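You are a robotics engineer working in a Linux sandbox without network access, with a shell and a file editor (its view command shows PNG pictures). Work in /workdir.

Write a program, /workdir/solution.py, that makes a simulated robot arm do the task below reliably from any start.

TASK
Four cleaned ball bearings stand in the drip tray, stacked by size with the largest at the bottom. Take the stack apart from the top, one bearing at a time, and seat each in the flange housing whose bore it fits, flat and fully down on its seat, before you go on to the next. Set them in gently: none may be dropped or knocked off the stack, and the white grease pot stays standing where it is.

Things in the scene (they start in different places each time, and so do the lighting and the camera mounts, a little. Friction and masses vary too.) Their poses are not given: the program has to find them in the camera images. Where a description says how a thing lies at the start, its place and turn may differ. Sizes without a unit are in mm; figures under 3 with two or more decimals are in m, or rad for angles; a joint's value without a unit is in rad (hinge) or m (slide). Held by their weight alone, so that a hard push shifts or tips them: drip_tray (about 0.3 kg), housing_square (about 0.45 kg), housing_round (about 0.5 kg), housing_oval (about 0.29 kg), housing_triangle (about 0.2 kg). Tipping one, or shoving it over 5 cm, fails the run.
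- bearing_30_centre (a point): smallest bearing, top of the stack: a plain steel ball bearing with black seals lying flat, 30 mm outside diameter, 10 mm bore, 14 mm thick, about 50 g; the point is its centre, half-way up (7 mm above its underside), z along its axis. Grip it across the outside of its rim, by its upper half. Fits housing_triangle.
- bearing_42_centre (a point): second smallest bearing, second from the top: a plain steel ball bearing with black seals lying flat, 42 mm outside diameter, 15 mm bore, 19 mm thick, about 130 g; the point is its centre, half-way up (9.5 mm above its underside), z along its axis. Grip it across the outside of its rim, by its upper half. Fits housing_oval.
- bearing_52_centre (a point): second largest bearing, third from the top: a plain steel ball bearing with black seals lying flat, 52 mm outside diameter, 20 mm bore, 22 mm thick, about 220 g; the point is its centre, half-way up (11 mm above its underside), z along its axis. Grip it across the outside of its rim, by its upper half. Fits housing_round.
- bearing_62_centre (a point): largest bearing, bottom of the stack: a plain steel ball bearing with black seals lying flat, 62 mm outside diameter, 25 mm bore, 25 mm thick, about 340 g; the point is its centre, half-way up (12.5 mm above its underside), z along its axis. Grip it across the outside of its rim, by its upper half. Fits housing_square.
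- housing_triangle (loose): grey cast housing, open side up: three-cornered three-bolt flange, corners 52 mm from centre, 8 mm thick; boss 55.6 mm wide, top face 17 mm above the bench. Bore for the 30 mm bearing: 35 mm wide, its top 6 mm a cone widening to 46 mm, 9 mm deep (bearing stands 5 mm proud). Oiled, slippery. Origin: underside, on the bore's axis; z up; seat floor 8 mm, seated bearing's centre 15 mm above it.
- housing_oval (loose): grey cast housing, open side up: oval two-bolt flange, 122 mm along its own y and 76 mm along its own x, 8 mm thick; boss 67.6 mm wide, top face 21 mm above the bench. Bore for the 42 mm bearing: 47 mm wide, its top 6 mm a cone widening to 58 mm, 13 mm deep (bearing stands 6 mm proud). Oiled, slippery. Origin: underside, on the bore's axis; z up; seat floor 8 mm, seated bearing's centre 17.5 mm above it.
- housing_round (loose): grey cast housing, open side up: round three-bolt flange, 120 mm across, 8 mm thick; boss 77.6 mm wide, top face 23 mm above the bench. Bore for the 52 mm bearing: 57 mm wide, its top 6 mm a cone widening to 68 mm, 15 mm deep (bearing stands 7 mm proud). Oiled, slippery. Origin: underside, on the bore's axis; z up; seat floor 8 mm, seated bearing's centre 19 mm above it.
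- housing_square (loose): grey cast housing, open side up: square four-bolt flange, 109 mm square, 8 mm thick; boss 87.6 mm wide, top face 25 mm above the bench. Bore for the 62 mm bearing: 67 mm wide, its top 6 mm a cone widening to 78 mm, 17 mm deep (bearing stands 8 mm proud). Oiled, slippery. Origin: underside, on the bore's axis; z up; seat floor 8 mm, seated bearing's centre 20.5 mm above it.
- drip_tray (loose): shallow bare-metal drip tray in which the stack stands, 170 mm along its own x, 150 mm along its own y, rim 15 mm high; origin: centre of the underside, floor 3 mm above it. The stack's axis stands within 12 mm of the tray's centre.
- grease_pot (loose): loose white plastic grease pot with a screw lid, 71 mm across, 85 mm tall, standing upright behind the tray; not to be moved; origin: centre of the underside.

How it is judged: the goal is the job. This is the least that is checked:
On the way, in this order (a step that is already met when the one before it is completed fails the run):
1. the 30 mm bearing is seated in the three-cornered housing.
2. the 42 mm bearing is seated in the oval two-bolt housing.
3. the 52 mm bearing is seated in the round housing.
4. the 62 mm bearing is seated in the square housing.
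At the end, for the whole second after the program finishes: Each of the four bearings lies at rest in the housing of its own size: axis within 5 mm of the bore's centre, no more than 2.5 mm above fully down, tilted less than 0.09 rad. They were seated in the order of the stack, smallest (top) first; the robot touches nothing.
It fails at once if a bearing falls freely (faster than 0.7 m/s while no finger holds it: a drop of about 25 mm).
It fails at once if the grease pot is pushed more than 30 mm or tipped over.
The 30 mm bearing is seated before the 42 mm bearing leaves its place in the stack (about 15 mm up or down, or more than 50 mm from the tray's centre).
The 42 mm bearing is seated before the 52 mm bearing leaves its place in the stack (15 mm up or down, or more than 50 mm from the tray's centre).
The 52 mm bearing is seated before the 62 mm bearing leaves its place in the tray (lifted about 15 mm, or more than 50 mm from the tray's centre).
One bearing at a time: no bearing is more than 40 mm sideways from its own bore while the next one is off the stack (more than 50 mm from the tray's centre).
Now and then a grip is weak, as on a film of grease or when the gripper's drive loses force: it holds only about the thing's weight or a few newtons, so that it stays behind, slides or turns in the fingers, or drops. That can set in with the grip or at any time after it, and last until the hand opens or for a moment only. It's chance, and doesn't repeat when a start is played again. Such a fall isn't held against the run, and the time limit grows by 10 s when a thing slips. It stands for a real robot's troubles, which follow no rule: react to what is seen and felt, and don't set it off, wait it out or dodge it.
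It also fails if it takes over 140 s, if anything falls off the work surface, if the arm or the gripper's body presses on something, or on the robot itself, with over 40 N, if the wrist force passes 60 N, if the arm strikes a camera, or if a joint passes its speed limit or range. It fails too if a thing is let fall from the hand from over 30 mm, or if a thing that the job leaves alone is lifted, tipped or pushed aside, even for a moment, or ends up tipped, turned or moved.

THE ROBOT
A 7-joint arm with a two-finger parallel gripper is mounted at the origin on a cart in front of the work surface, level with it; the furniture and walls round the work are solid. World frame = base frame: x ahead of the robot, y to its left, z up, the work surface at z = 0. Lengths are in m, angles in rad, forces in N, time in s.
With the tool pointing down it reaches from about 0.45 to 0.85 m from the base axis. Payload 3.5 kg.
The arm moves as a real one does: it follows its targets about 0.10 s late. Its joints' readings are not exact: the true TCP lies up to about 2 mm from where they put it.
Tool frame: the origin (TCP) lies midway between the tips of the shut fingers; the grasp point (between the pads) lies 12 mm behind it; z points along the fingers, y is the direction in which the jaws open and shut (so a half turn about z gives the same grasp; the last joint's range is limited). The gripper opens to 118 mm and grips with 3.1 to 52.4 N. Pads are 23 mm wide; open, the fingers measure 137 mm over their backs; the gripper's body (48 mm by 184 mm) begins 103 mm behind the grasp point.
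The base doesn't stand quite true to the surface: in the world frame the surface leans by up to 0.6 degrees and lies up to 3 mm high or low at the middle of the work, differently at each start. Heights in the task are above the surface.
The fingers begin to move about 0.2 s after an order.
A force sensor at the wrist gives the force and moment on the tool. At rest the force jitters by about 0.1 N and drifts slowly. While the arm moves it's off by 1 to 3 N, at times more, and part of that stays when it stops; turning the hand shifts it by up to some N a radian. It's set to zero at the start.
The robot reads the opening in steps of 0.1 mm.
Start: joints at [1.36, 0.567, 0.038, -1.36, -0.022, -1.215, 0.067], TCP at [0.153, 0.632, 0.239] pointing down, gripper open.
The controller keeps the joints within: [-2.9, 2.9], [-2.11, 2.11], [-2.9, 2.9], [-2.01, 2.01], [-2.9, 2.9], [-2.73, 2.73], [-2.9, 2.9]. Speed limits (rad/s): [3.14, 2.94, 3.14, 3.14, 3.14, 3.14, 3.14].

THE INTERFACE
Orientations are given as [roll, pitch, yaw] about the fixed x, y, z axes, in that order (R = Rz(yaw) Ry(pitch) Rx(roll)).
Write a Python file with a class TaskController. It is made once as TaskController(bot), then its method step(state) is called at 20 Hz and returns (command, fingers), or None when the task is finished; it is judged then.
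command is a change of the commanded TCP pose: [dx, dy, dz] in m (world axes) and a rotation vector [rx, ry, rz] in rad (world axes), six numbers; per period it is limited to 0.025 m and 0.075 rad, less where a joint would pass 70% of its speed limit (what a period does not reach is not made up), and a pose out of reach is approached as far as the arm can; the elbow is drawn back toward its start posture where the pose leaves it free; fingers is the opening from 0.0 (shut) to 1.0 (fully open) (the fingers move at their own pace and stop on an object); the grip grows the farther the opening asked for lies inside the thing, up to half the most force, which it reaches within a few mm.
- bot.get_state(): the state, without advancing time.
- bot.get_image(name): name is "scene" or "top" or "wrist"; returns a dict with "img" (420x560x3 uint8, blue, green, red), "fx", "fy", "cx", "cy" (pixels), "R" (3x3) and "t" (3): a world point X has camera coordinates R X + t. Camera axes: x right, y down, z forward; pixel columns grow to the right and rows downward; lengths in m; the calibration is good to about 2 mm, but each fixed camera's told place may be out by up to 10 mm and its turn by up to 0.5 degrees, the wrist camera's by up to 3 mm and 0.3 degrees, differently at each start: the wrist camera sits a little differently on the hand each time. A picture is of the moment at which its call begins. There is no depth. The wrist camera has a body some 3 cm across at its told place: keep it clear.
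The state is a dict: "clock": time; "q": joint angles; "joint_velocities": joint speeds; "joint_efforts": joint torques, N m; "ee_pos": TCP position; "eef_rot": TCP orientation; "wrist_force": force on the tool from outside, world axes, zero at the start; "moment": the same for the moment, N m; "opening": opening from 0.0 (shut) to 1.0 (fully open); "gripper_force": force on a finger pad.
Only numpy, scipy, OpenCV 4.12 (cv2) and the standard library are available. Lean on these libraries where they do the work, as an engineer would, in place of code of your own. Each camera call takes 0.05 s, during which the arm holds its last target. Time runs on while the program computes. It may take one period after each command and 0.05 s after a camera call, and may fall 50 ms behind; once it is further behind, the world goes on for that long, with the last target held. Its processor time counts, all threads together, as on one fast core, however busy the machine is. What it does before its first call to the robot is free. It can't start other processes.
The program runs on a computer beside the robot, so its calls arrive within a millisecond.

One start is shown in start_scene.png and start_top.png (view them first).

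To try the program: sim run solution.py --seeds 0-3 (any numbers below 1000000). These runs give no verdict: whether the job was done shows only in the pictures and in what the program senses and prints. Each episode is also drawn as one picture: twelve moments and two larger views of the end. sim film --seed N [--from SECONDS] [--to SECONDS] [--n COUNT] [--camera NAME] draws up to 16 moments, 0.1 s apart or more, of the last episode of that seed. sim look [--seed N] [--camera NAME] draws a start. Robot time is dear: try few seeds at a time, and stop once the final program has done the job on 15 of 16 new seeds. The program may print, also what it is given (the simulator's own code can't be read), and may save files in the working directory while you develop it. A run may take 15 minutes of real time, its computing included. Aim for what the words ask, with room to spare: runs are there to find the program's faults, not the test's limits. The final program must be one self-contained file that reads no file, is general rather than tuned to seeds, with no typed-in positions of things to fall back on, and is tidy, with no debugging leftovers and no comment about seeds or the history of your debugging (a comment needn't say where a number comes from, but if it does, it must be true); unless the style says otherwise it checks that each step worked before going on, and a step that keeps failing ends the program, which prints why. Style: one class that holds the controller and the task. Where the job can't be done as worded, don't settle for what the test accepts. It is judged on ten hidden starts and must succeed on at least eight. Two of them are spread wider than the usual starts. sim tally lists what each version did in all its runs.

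View /workdir/start_scene.png

View /workdir/start_top.png

```bash
cd /workdir; ls -la; sim --help; sim run --help; sim look --help; sim film --help; nproc; python3 -V
```

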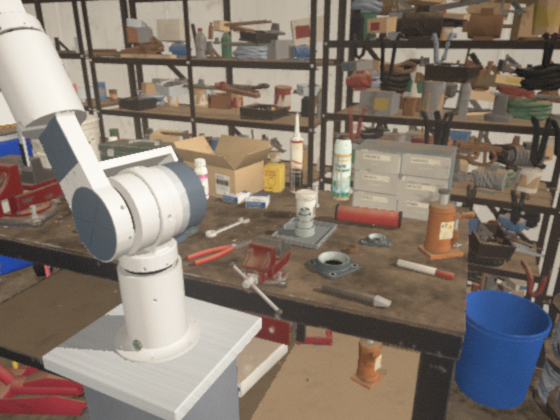

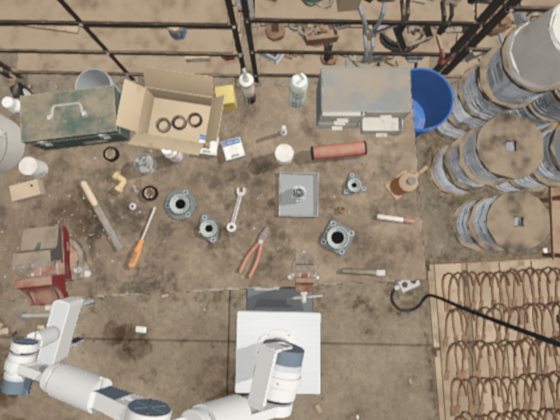

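```text
total 712
drwxr-xr-x  3 agent agent   4096 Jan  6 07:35 .
drwxr-xr-x 23 root  root    4096 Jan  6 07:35 ..
drwxr-xr-x  2 agent agent   4096 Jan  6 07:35 pics
-rw-r--r--  1 agent agent 376352 Jan  1  1970 start_scene.png
-rw-r--r--  1 agent agent 339358 Jan  1  1970 start_top.png
usage: sim [-h] {run,look,film,tally} ...

positional arguments:
  {run,look,film,tally}

options:
  -h, --help            show this help message and exit
usage: sim run [-h] [--seeds SEEDS] [--film] program

positional arguments:
  program

options:
  -h, --help     show this help message and exit
  --seeds SEEDS
  --film
usage: sim look [-h] [--seed SEED] [--camera CAMERA]

options:
  -h, --help       show this help message and exit
  --seed SEED
  --camera CAMERA
usage: sim film [-h] [--seed SEED] [--from START] [--to STOP] [--n N]
                [--camera CAMERA]

options:
  -h, --help       show this help message and exit
  --seed SEED
  --from START
  --to STOP
  --n N
  --camera CAMERA
4
Python 3.13.15
```

```bash
cd /workdir; for s in 0 1 2 3; do sim look --seed $s --camera top; done; sim look --seed 0 --camera wrist; sim look --seed 0; ls -la pics; sim tally
```

```text
picture: /workdir/pics/look_1.png
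picture: /workdir/pics/look_2.png
picture: /workdir/pics/look_3.png
picture: /workdir/pics/look_4.png
picture: /workdir/pics/look_5.png
picture: /workdir/pics/look_6.png
total 2060
drwxr-xr-x 2 agent agent   4096 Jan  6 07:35 .
drwxr-xr-x 3 agent agent   4096 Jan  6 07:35 ..
-rw-r--r-- 1 agent agent 334731 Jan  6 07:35 look_1.png
-rw-r--r-- 1 agent agent 341316 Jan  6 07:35 look_2.png
-rw-r--r-- 1 agent agent 345523 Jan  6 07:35 look_3.png
-rw-r--r-- 1 agent agent 339129 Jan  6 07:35 look_4.png
-rw-r--r-- 1 agent agent 349013 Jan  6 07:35 look_5.png
-rw-r--r-- 1 agent agent 379912 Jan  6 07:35 look_6.png
no runs yet
```

```bash
cd /workdir; for s in 4 5 6 7 8 9 10 11; do sim look --seed $s --camera top; done; python3 -c "
import cv2,numpy as np
ims=[cv2.imread(f'pics/look_{i}.png') for i in [1,2,3,4,7,8,9,10,11,12,13,14]]
print(ims[0].shape)
c=[cv2.resize(i[90:310,120:460],None,fx=1.8,fy=1.8,interpolation=cv2.INTER_CUBIC) for i in ims]
cv2.imwrite('m.png',np.vstack([np.hstack(c[i:i+3]) for i in range(0,12,3)]))
"
```

View /workdir/m.png

View /workdir/pics/look_5.png

```text
picture: /workdir/pics/look_7.png
picture: /workdir/pics/look_8.png
picture: /workdir/pics/look_9.png
picture: /workdir/pics/look_10.png
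picture: /workdir/pics/look_11.png
picture: /workdir/pics/look_12.png
picture: /workdir/pics/look_13.png
picture: /workdir/pics/look_14.png
(420, 560, 3)
```

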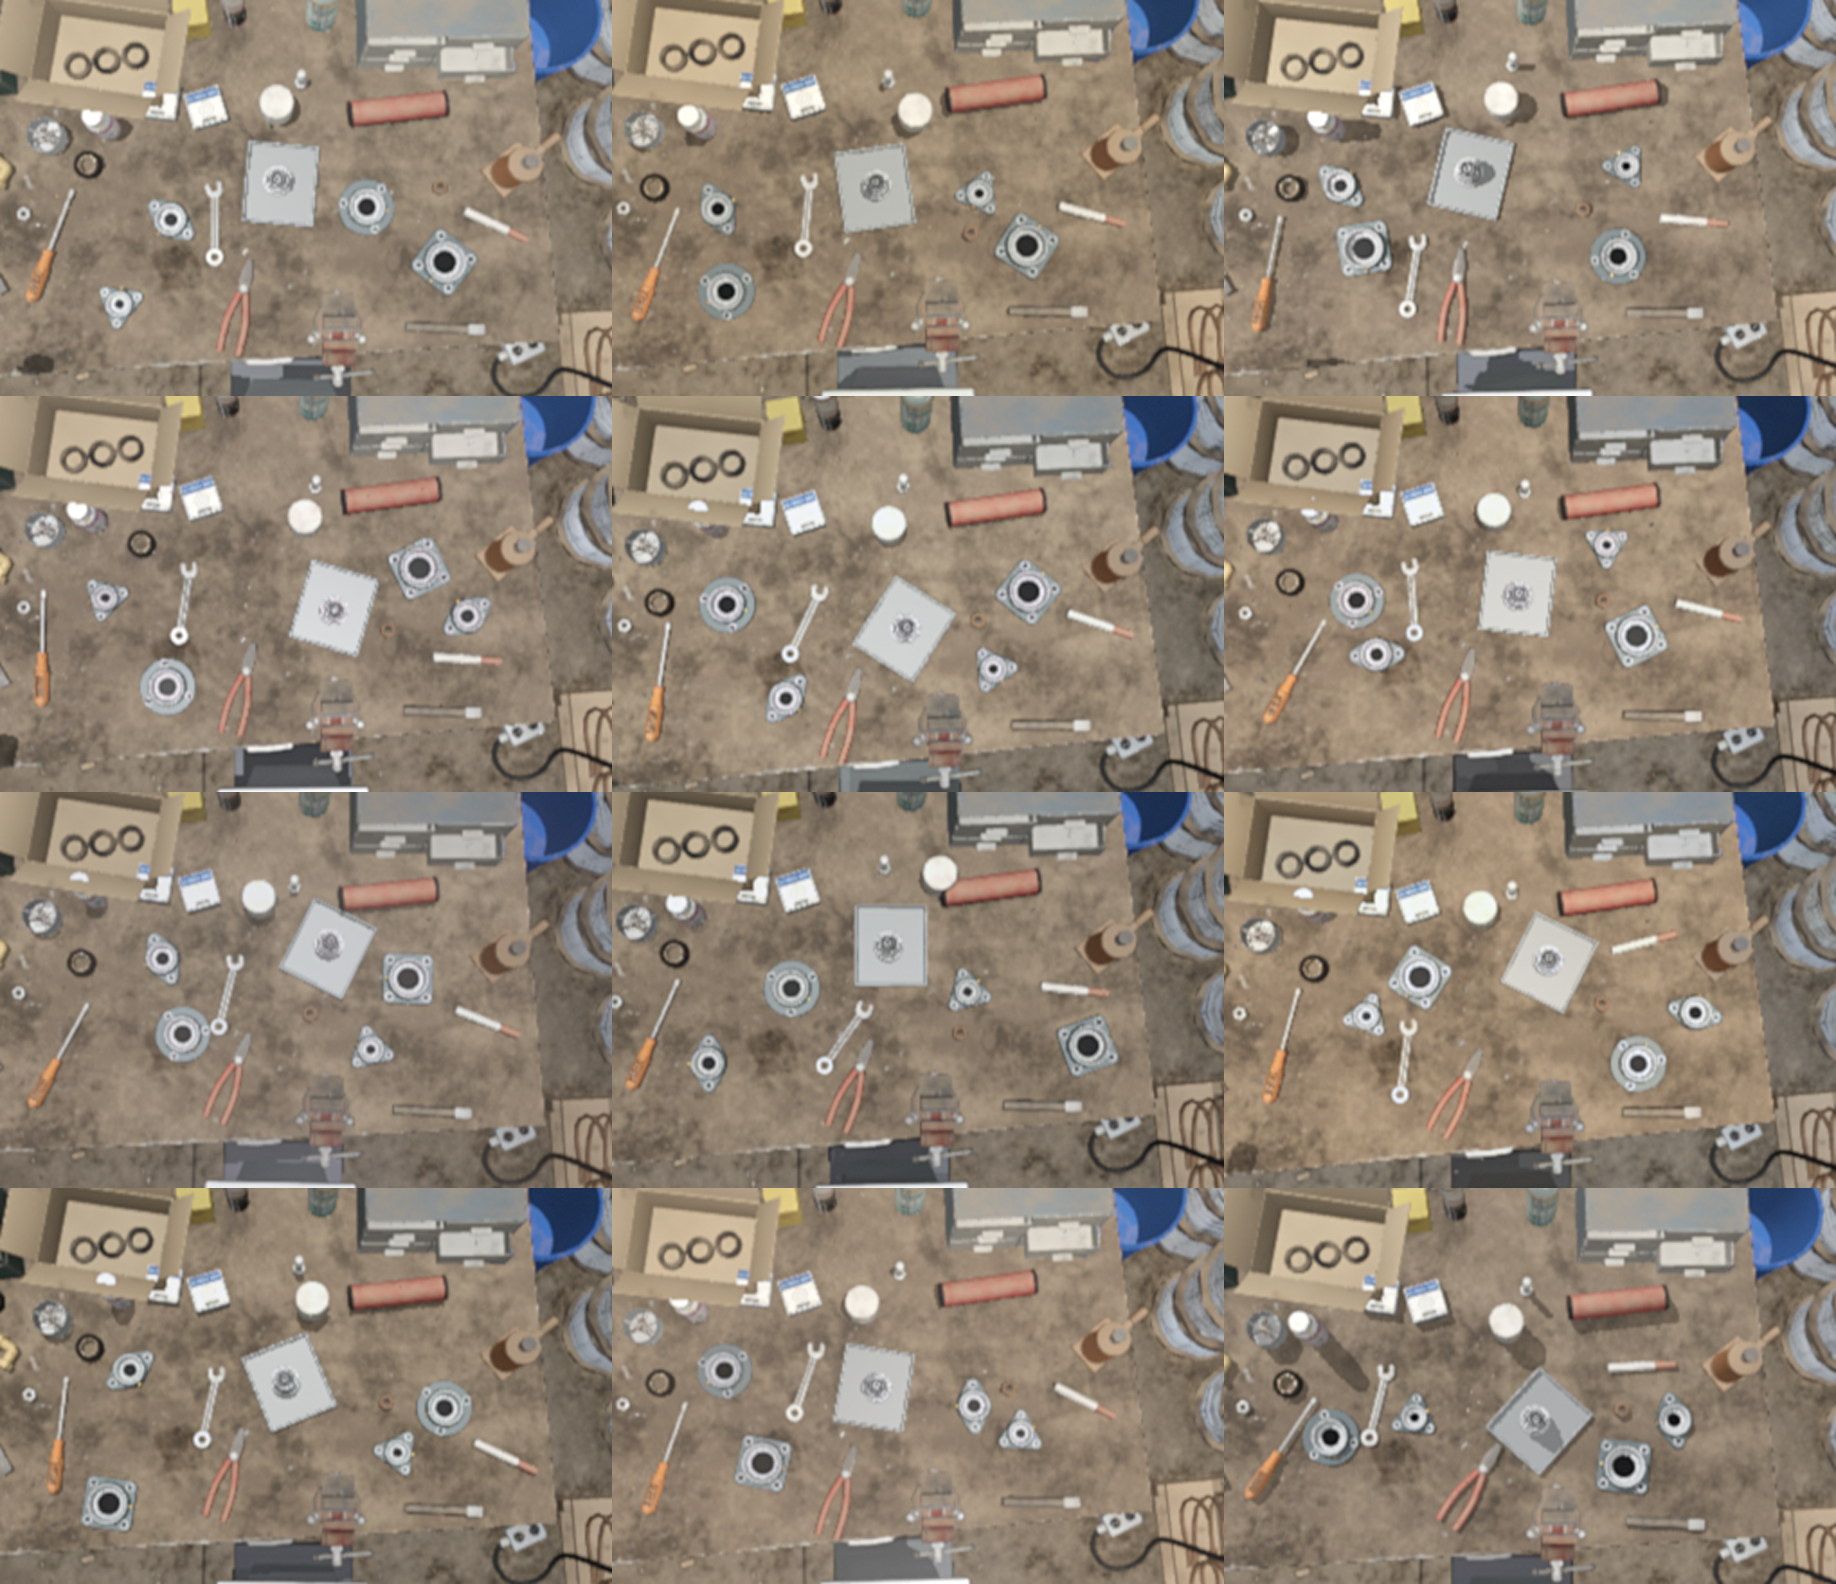

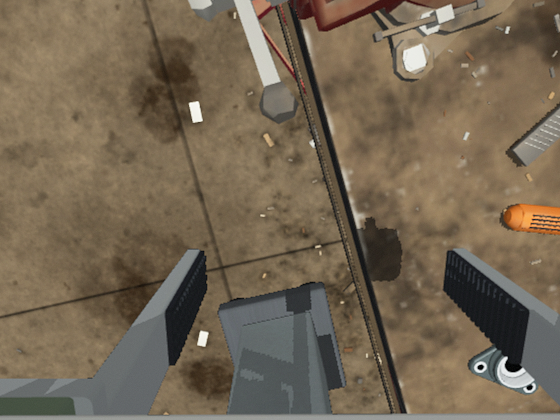

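```bash
cd /workdir; mkdir -p dev data; cat > dev/p0.py <<'E'
import numpy as np, pickle, time
class TaskController:
    def __init__(s,bot):
        s.bot=bot
        st=bot.get_state(); print(st)
        d={}
        for n in ['scene','top','wrist']:
            c=bot.get_image(n); d[n]=c
            print(n,{k:v for k,v in c.items() if k!='img'}, 'pos',-np.array(c['R']).T@np.array(c['t']))
        pickle.dump((st,d),open('/workdir/data/p0.pkl','wb'))
    def step(s,st):
        return None
E
sim run dev/p0.py --seeds 0
```

```text
seed 0: ran (1.45 s)
  peaks (forces smoothed over 0.04 s; joint_speed as a share of its limit): {'wrist_N': 0.01, 'joint_speed': 0.0}
  printed:
    {'clock': 0.0, 'q': array([ 1.35979941,  0.56744795,  0.03860946, -1.36060804, -0.02201351,
           -1.21530166,  0.06700212]), 'joint_velocities': array([-6.74101186e-04,  2.10445525e-05, -5.39766943e-04, -4.78121972e-04,
            3.56582749e-04,  1.67805577e-03,  2.48173672e-05]), 'joint_efforts': array([-2.93856876e-02, -3.95646077e+01, -1.70460519e+00,  1.52171871e+01,
           -5.79388731e-01, -8.39626184e-03,  8.91213518e-03]), 'ee_pos': array([0.15300431, 0.6314474 , 0.23775597]), 'eef_rot': array([-3.14156145e+00,  1.35200625e-03,  1.33305127e+00]), 'wrist_force': array([0., 0., 0.]), 'moment': array([-0.00253891, -0.00164226, -0.00381893]), 'gripper_force': 0.0, 'opening': 1.0004579375848033}
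    scene {'fx': 452.6506135766551, 'fy': 452.6506135766551, 'cx': 282.0924763861296, 'cy': 214.83204138224903, 'R': array([[ 0.42953398, -0.90222564, -0.03859337],
           [-0.33795426, -0.12096917, -0.93335597],
           [ 0.83742909,  0.4139509 , -0.35687137]]), 't': array([-0.25459943,  0.25384247,  0.95138526])} pos [-0.60157143 -0.5928258   0.5666217 ]
    top {'fx': 432.45247388684385, 'fy': 432.45247388684385, 'cx': 279.5496366347783, 'cy': 200.9831438042043, 'R': array([[-1.73858946e-04, -9.99990309e-01, -4.39916731e-03],
           [-9.95811028e-01,  5.75367026e-04, -9.14333931e-02],
           [ 9.14350381e-02,  4.36484281e-03, -9.95801477e-01]]), 't': array([0.01296069, 0.58044884, 1.62575902])} pos [0.42936827 0.00553041 1.67206266]
    wrist {'fx': 394.62298487873795, 'fy': 394.62298487873795, 'cx': 280.95923925627824, 'cy': 212.10653962065928, 'R': array([[ 9.72081469e-01, -2.34643296e-01,  3.76085873e-04],
           [-2.27551851e-01, -9.42309497e-01,  2.45505532e-01],
           [-5.72518380e-02, -2.38736957e-01, -9.69395117e-01]]), 't': array([0.02097246, 0.59801203, 0.58598634])} pos [0.1492406  0.70833006 0.42122915]
1 run
```

```bash
cd /workdir; python3 -c "
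import pickle,cv2,numpy as np
st,d=pickle.load(open('data/p0.pkl','rb'))
c=d['top']
def bp(u,v,z=0):
    r=c['R'].T@np.array([(u-c['cx'])/c['fx'],(v-c['cy'])/c['fy'],1]);o=-c['R'].T@c['t'];return o+r*(z-o[2])/r[2]
for n,(u,v,z) in dict(stack=(279,180,.06),oval=(171,219,.01),tri=(119,304,.01),rnd=(367,207,.01),sq=(444,262,.01),pot=(277,103,.085),jackb=(505,172,0)).items(): print(n,bp(120+u/1.8,90+v/1.8,z))
cv2.imwrite('m.png',np.vstack([cv2.resize(c['img'][90:310,100:460],None,fx=4,fy=4,interpolation=cv2.INTER_CUBIC),cv2.resize(d['scene']['img'][100:320,140:500],None,fx=4,fy=4,interpolation=cv2.INTER_CUBIC)]))
"
```

View /workdir/m.png

```text
stack [0.61878473 0.02966134 0.06      ]
oval [0.54078301 0.26155733 0.01      ]
tri [0.36027233 0.36944422 0.01      ]
rnd [ 0.56633288 -0.15808951  0.01      ]
sq [ 0.44888582 -0.32065191  0.01      ]
pot [0.77637766 0.03355626 0.085     ]
jackb [ 0.64290261 -0.45795356  0.        ]
```

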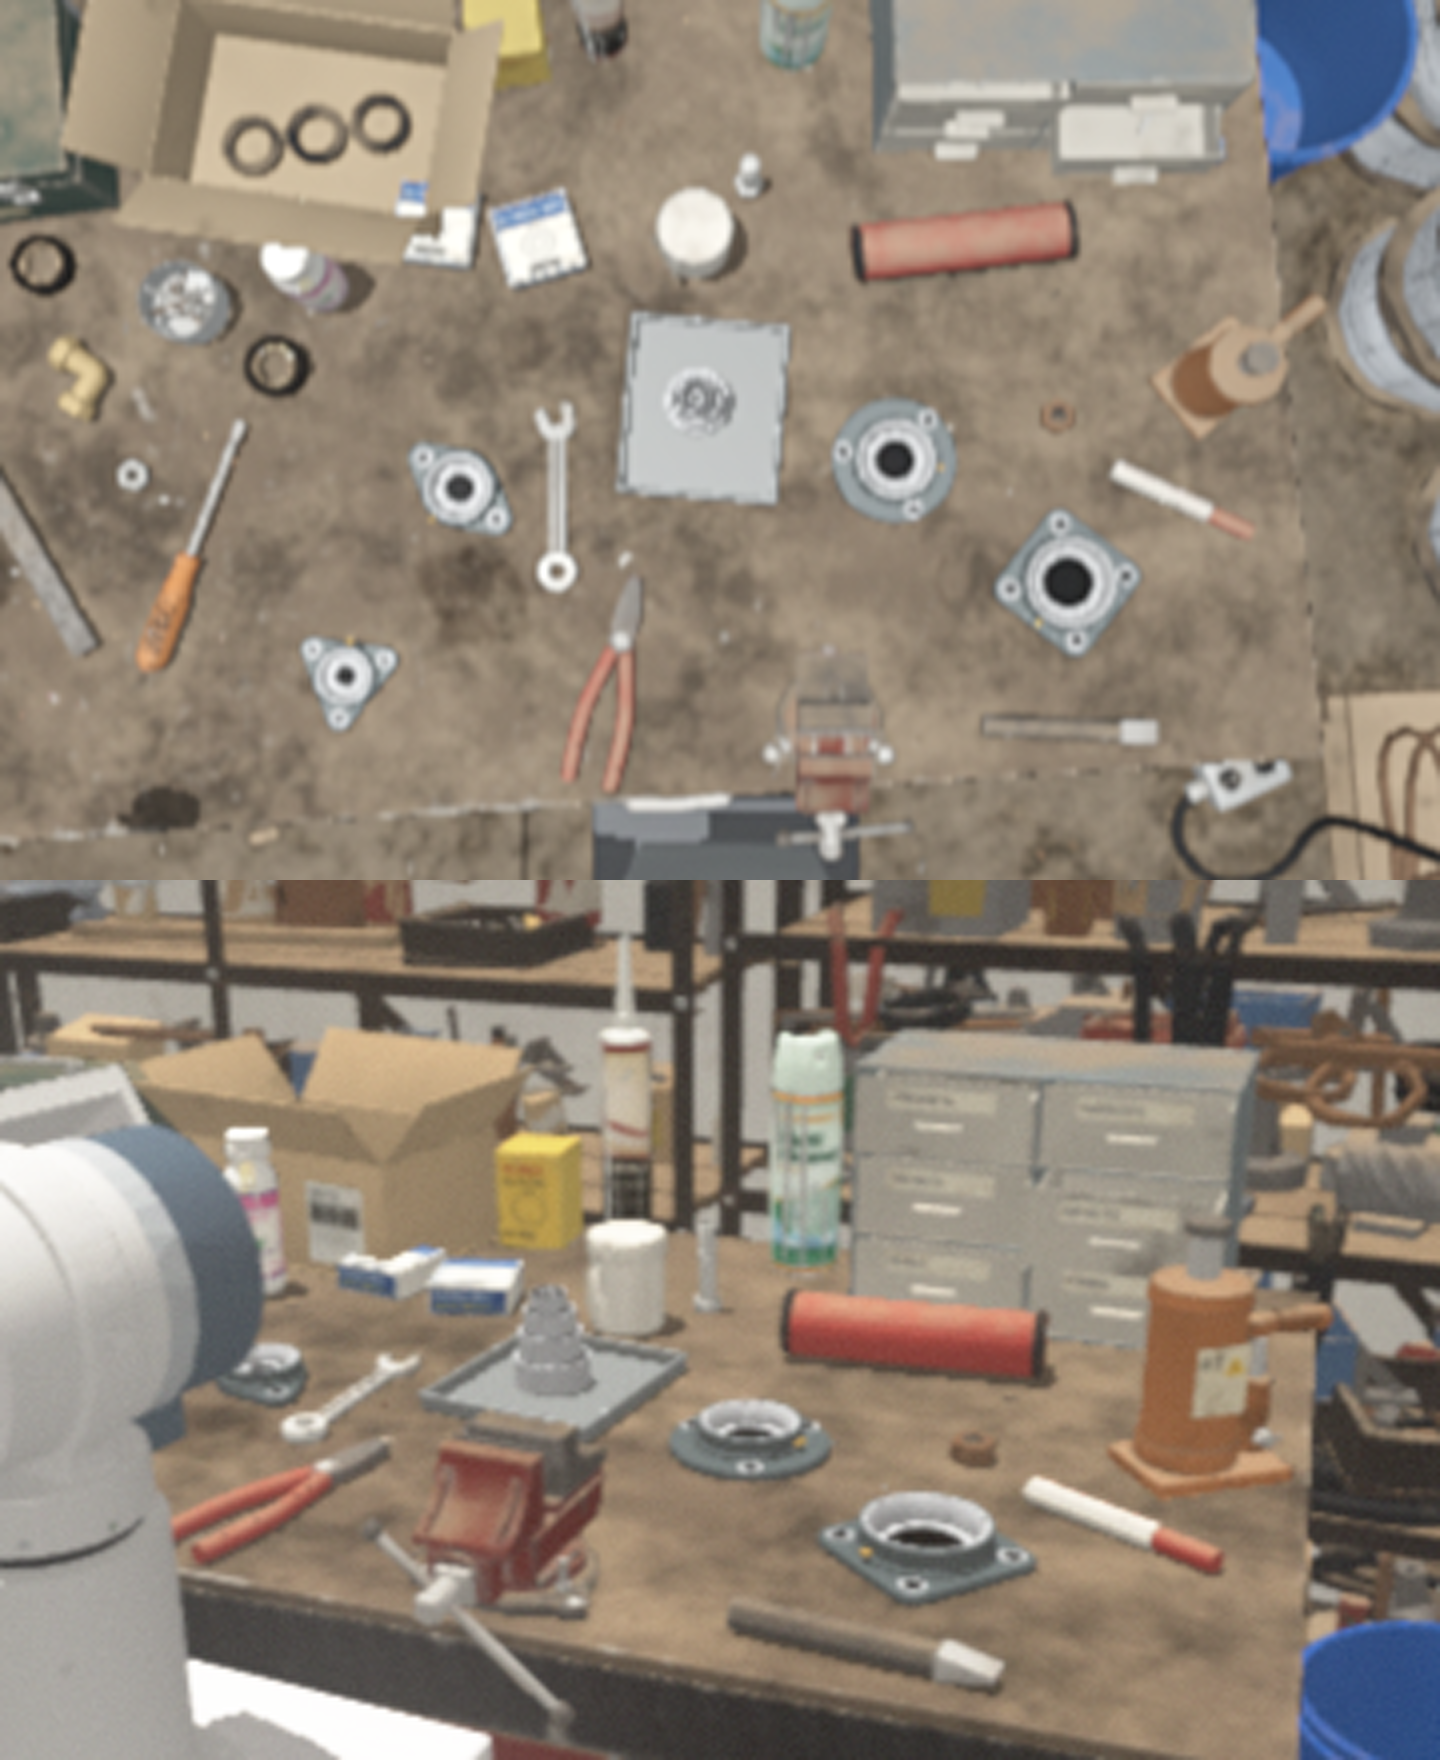

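```bash
cd /workdir; cat > dev/p1.py <<'E'
import numpy as np, pickle
from scipy.spatial.transform import Rotation as Rot
def down(yaw): return Rot.from_euler('xyz',[np.pi,0,yaw])
class TaskController:
    def __init__(s,bot):
        s.bot=bot; s.st=bot.get_state(); s.p=s.st['ee_pos'].copy(); s.R=Rot.from_euler('xyz',s.st['eef_rot']); s.f=1.0
        s.log=[]; s.ims=[]; s.g=s.run()
    def step(s,st):
        s.st=st; s.log.append((dict(st),s.p.copy(),s.f))
        try: c=next(s.g)
        except StopIteration:
            pickle.dump((s.log,s.ims),open('/workdir/data/p1.pkl','wb')); return None
        return c,s.f
    def go(s,p,yaw,v=0.35):
        p=np.array(p,float); p0=s.p.copy(); rv=(down(yaw)*s.R.inv()).as_rotvec()
        T=max(1.57*np.linalg.norm(p-p0)/v,1.57*np.linalg.norm(rv)/1.2,0.4); n=int(np.ceil(T/.05)); a0=0
        for i in range(1,n+1):
            a=.5-.5*np.cos(np.pi*i/n); s.p=p0+a*(p-p0)
            yield np.r_[(a-a0)*(p-p0),(a-a0)*rv]; a0=a
        s.R=down(yaw)
    def wait(s,T):
        for i in range(int(T/.05)): yield np.zeros(6)
    def snap(s,tag,cam='wrist'):
        yield from s.wait(.4)
        st=s.bot.get_state(); s.ims.append((tag,st,s.bot.get_image(cam)))
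        print(tag,st['clock'],(st['ee_pos']-s.p).round(4),st['eef_rot'].round(4),st['wrist_force'].round(2),st['q'].round(2))
    def run(s):
        S=np.array([.619,.030])
        yield from s.go([.45,.40,.25],.6)
        yield from s.go([*S,.2],0); yield from s.snap('stack20')
        yield from s.go([*S,.12],0); yield from s.snap('stack12')
        yield from s.go([*S,.12],np.pi/2); yield from s.snap('stack12_90')
        yield from s.go([*S,.12],0)
        yield from s.go([*S,.12],-np.pi/2); yield from s.snap('stack12_-90')
        yield from s.go([*S,.12],0)
        for n,P in dict(rnd=[.566,-.158],sq=[.449,-.321],oval=[.541,.262],tri=[.360,.369]).items():
            yield from s.go([*P,.12],0); yield from s.snap(n+'12')
            yield from s.go([*P,.06],0); yield from s.snap(n+'06')
            yield from s.go([*P,.13],0)
        yield from s.go([*S,.13],0)
        s.f=0
        yield from s.wait(1.5); yield from s.snap('shut')
E
sim run dev/p1.py --seeds 0; python3 -c "
import pickle,cv2,numpy as np
log,ims=pickle.load(open('data/p1.pkl','rb'))
c=[i[2]['img'] for i in ims][:12]
cv2.imwrite('m.png',np.vstack([np.hstack(c[i:i+3]) for i in range(0,12,3)]))
"
```

View /workdir/m.png

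```text
seed 0: ran (31.6 s)
  peaks (forces smoothed over 0.04 s; joint_speed as a share of its limit): {'wrist_N': 1.93, 'joint_speed': 0.33}
  printed:
    stack20 3.95 [ 0.0009  0.0011 -0.001 ] [-3.1416e+00  6.0000e-04  8.0000e-04] [ 1.8  -2.01 -0.46] [ 0.21  0.59 -0.18 -1.46  0.11 -1.1   0.01]
    stack12 4.8 [0.0002 0.0005 0.0004] [-3.1412e+00 -2.0000e-04 -1.0000e-04] [ 1.79 -2.25 -0.25] [ 0.18  0.66 -0.13 -1.55  0.1  -0.93  0.02]
    stack12_90 7.35 [-0.0013 -0.0006  0.0015] [ 3.1413e+00 -5.0000e-04  1.5713e+00] [-0.2   0.11  0.38] [-0.03  0.6   0.2  -1.64 -0.14 -0.92 -1.35]
    stack12_-90 12.0 [0.0006 0.0008 0.0011] [ 3.1412e+00 -1.2000e-03 -1.5704e+00] [-0.18 -4.84 -0.18] [ 0.3   0.72 -0.33 -1.5   0.26 -0.97  1.46]
    rnd12 15.45 [-0.0017 -0.001   0.0014] [ 3.1414e+00 -1.0000e-03 -2.2000e-03] [ 2.13 -1.97  0.14] [-0.26  0.57  0.06 -1.7  -0.04 -0.87 -0.18]
    rnd06 16.3 [0.001  0.0001 0.0008] [ 3.1413e+00 -2.4000e-03 -0.0000e+00] [ 1.98 -2.34 -0.07] [-0.24  0.66  0.03 -1.73 -0.03 -0.75 -0.19]
    sq12 18.1 [0.0001 0.0001 0.001 ] [-3.1415e+00 -1.4000e-03 -3.0000e-04] [ 1.88 -2.19  0.02] [-0.55  0.53 -0.02 -1.78  0.01 -0.83 -0.57]
    sq06 18.95 [-0.0004  0.0001  0.001 ] [ 3.1415e+00 -1.5000e-03 -9.0000e-04] [ 2.05 -2.04 -0.15] [-0.55  0.62 -0.03 -1.82  0.02 -0.7  -0.58]
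    oval12 22.45 [0.0003 0.0003 0.0011] [-3.1414e+00 -1.9000e-03 -3.0000e-04] [ 1.87 -1.87  0.03] [ 0.5   0.6   0.   -1.64 -0.   -0.9   0.51]
    oval06 23.3 [ 0.      0.0005 -0.0006] [3.1402e+00 6.0000e-04 1.0000e-03] [ 1.83 -1.99  0.15] [ 0.51  0.69 -0.   -1.68  0.   -0.77  0.5 ]
    tri12 25.1 [0.0004 0.     0.001 ] [ 3.1414e+00 -1.4000e-03 -1.6000e-03] [ 1.8  -2.18 -0.13] [ 0.89  0.49 -0.04 -1.87  0.03 -0.79  0.84]
    tri06 25.95 [0.0001 0.     0.0013] [-3.1412e+00 -1.8000e-03 -5.0000e-04] [ 1.92 -2.03  0.26] [ 0.9   0.58 -0.05 -1.92  0.04 -0.65  0.82]
    shut 30.25 [0.0001 0.0002 0.0008] [ 3.1415e+00 -8.0000e-04 -1.0000e-04] [ 1.91 -2.05 -0.11] [ 0.11  0.62 -0.02 -1.57  0.01 -0.95  0.09]
seed 0 drawn, picture: /workdir/pics/film_2_0.png
1 run
```

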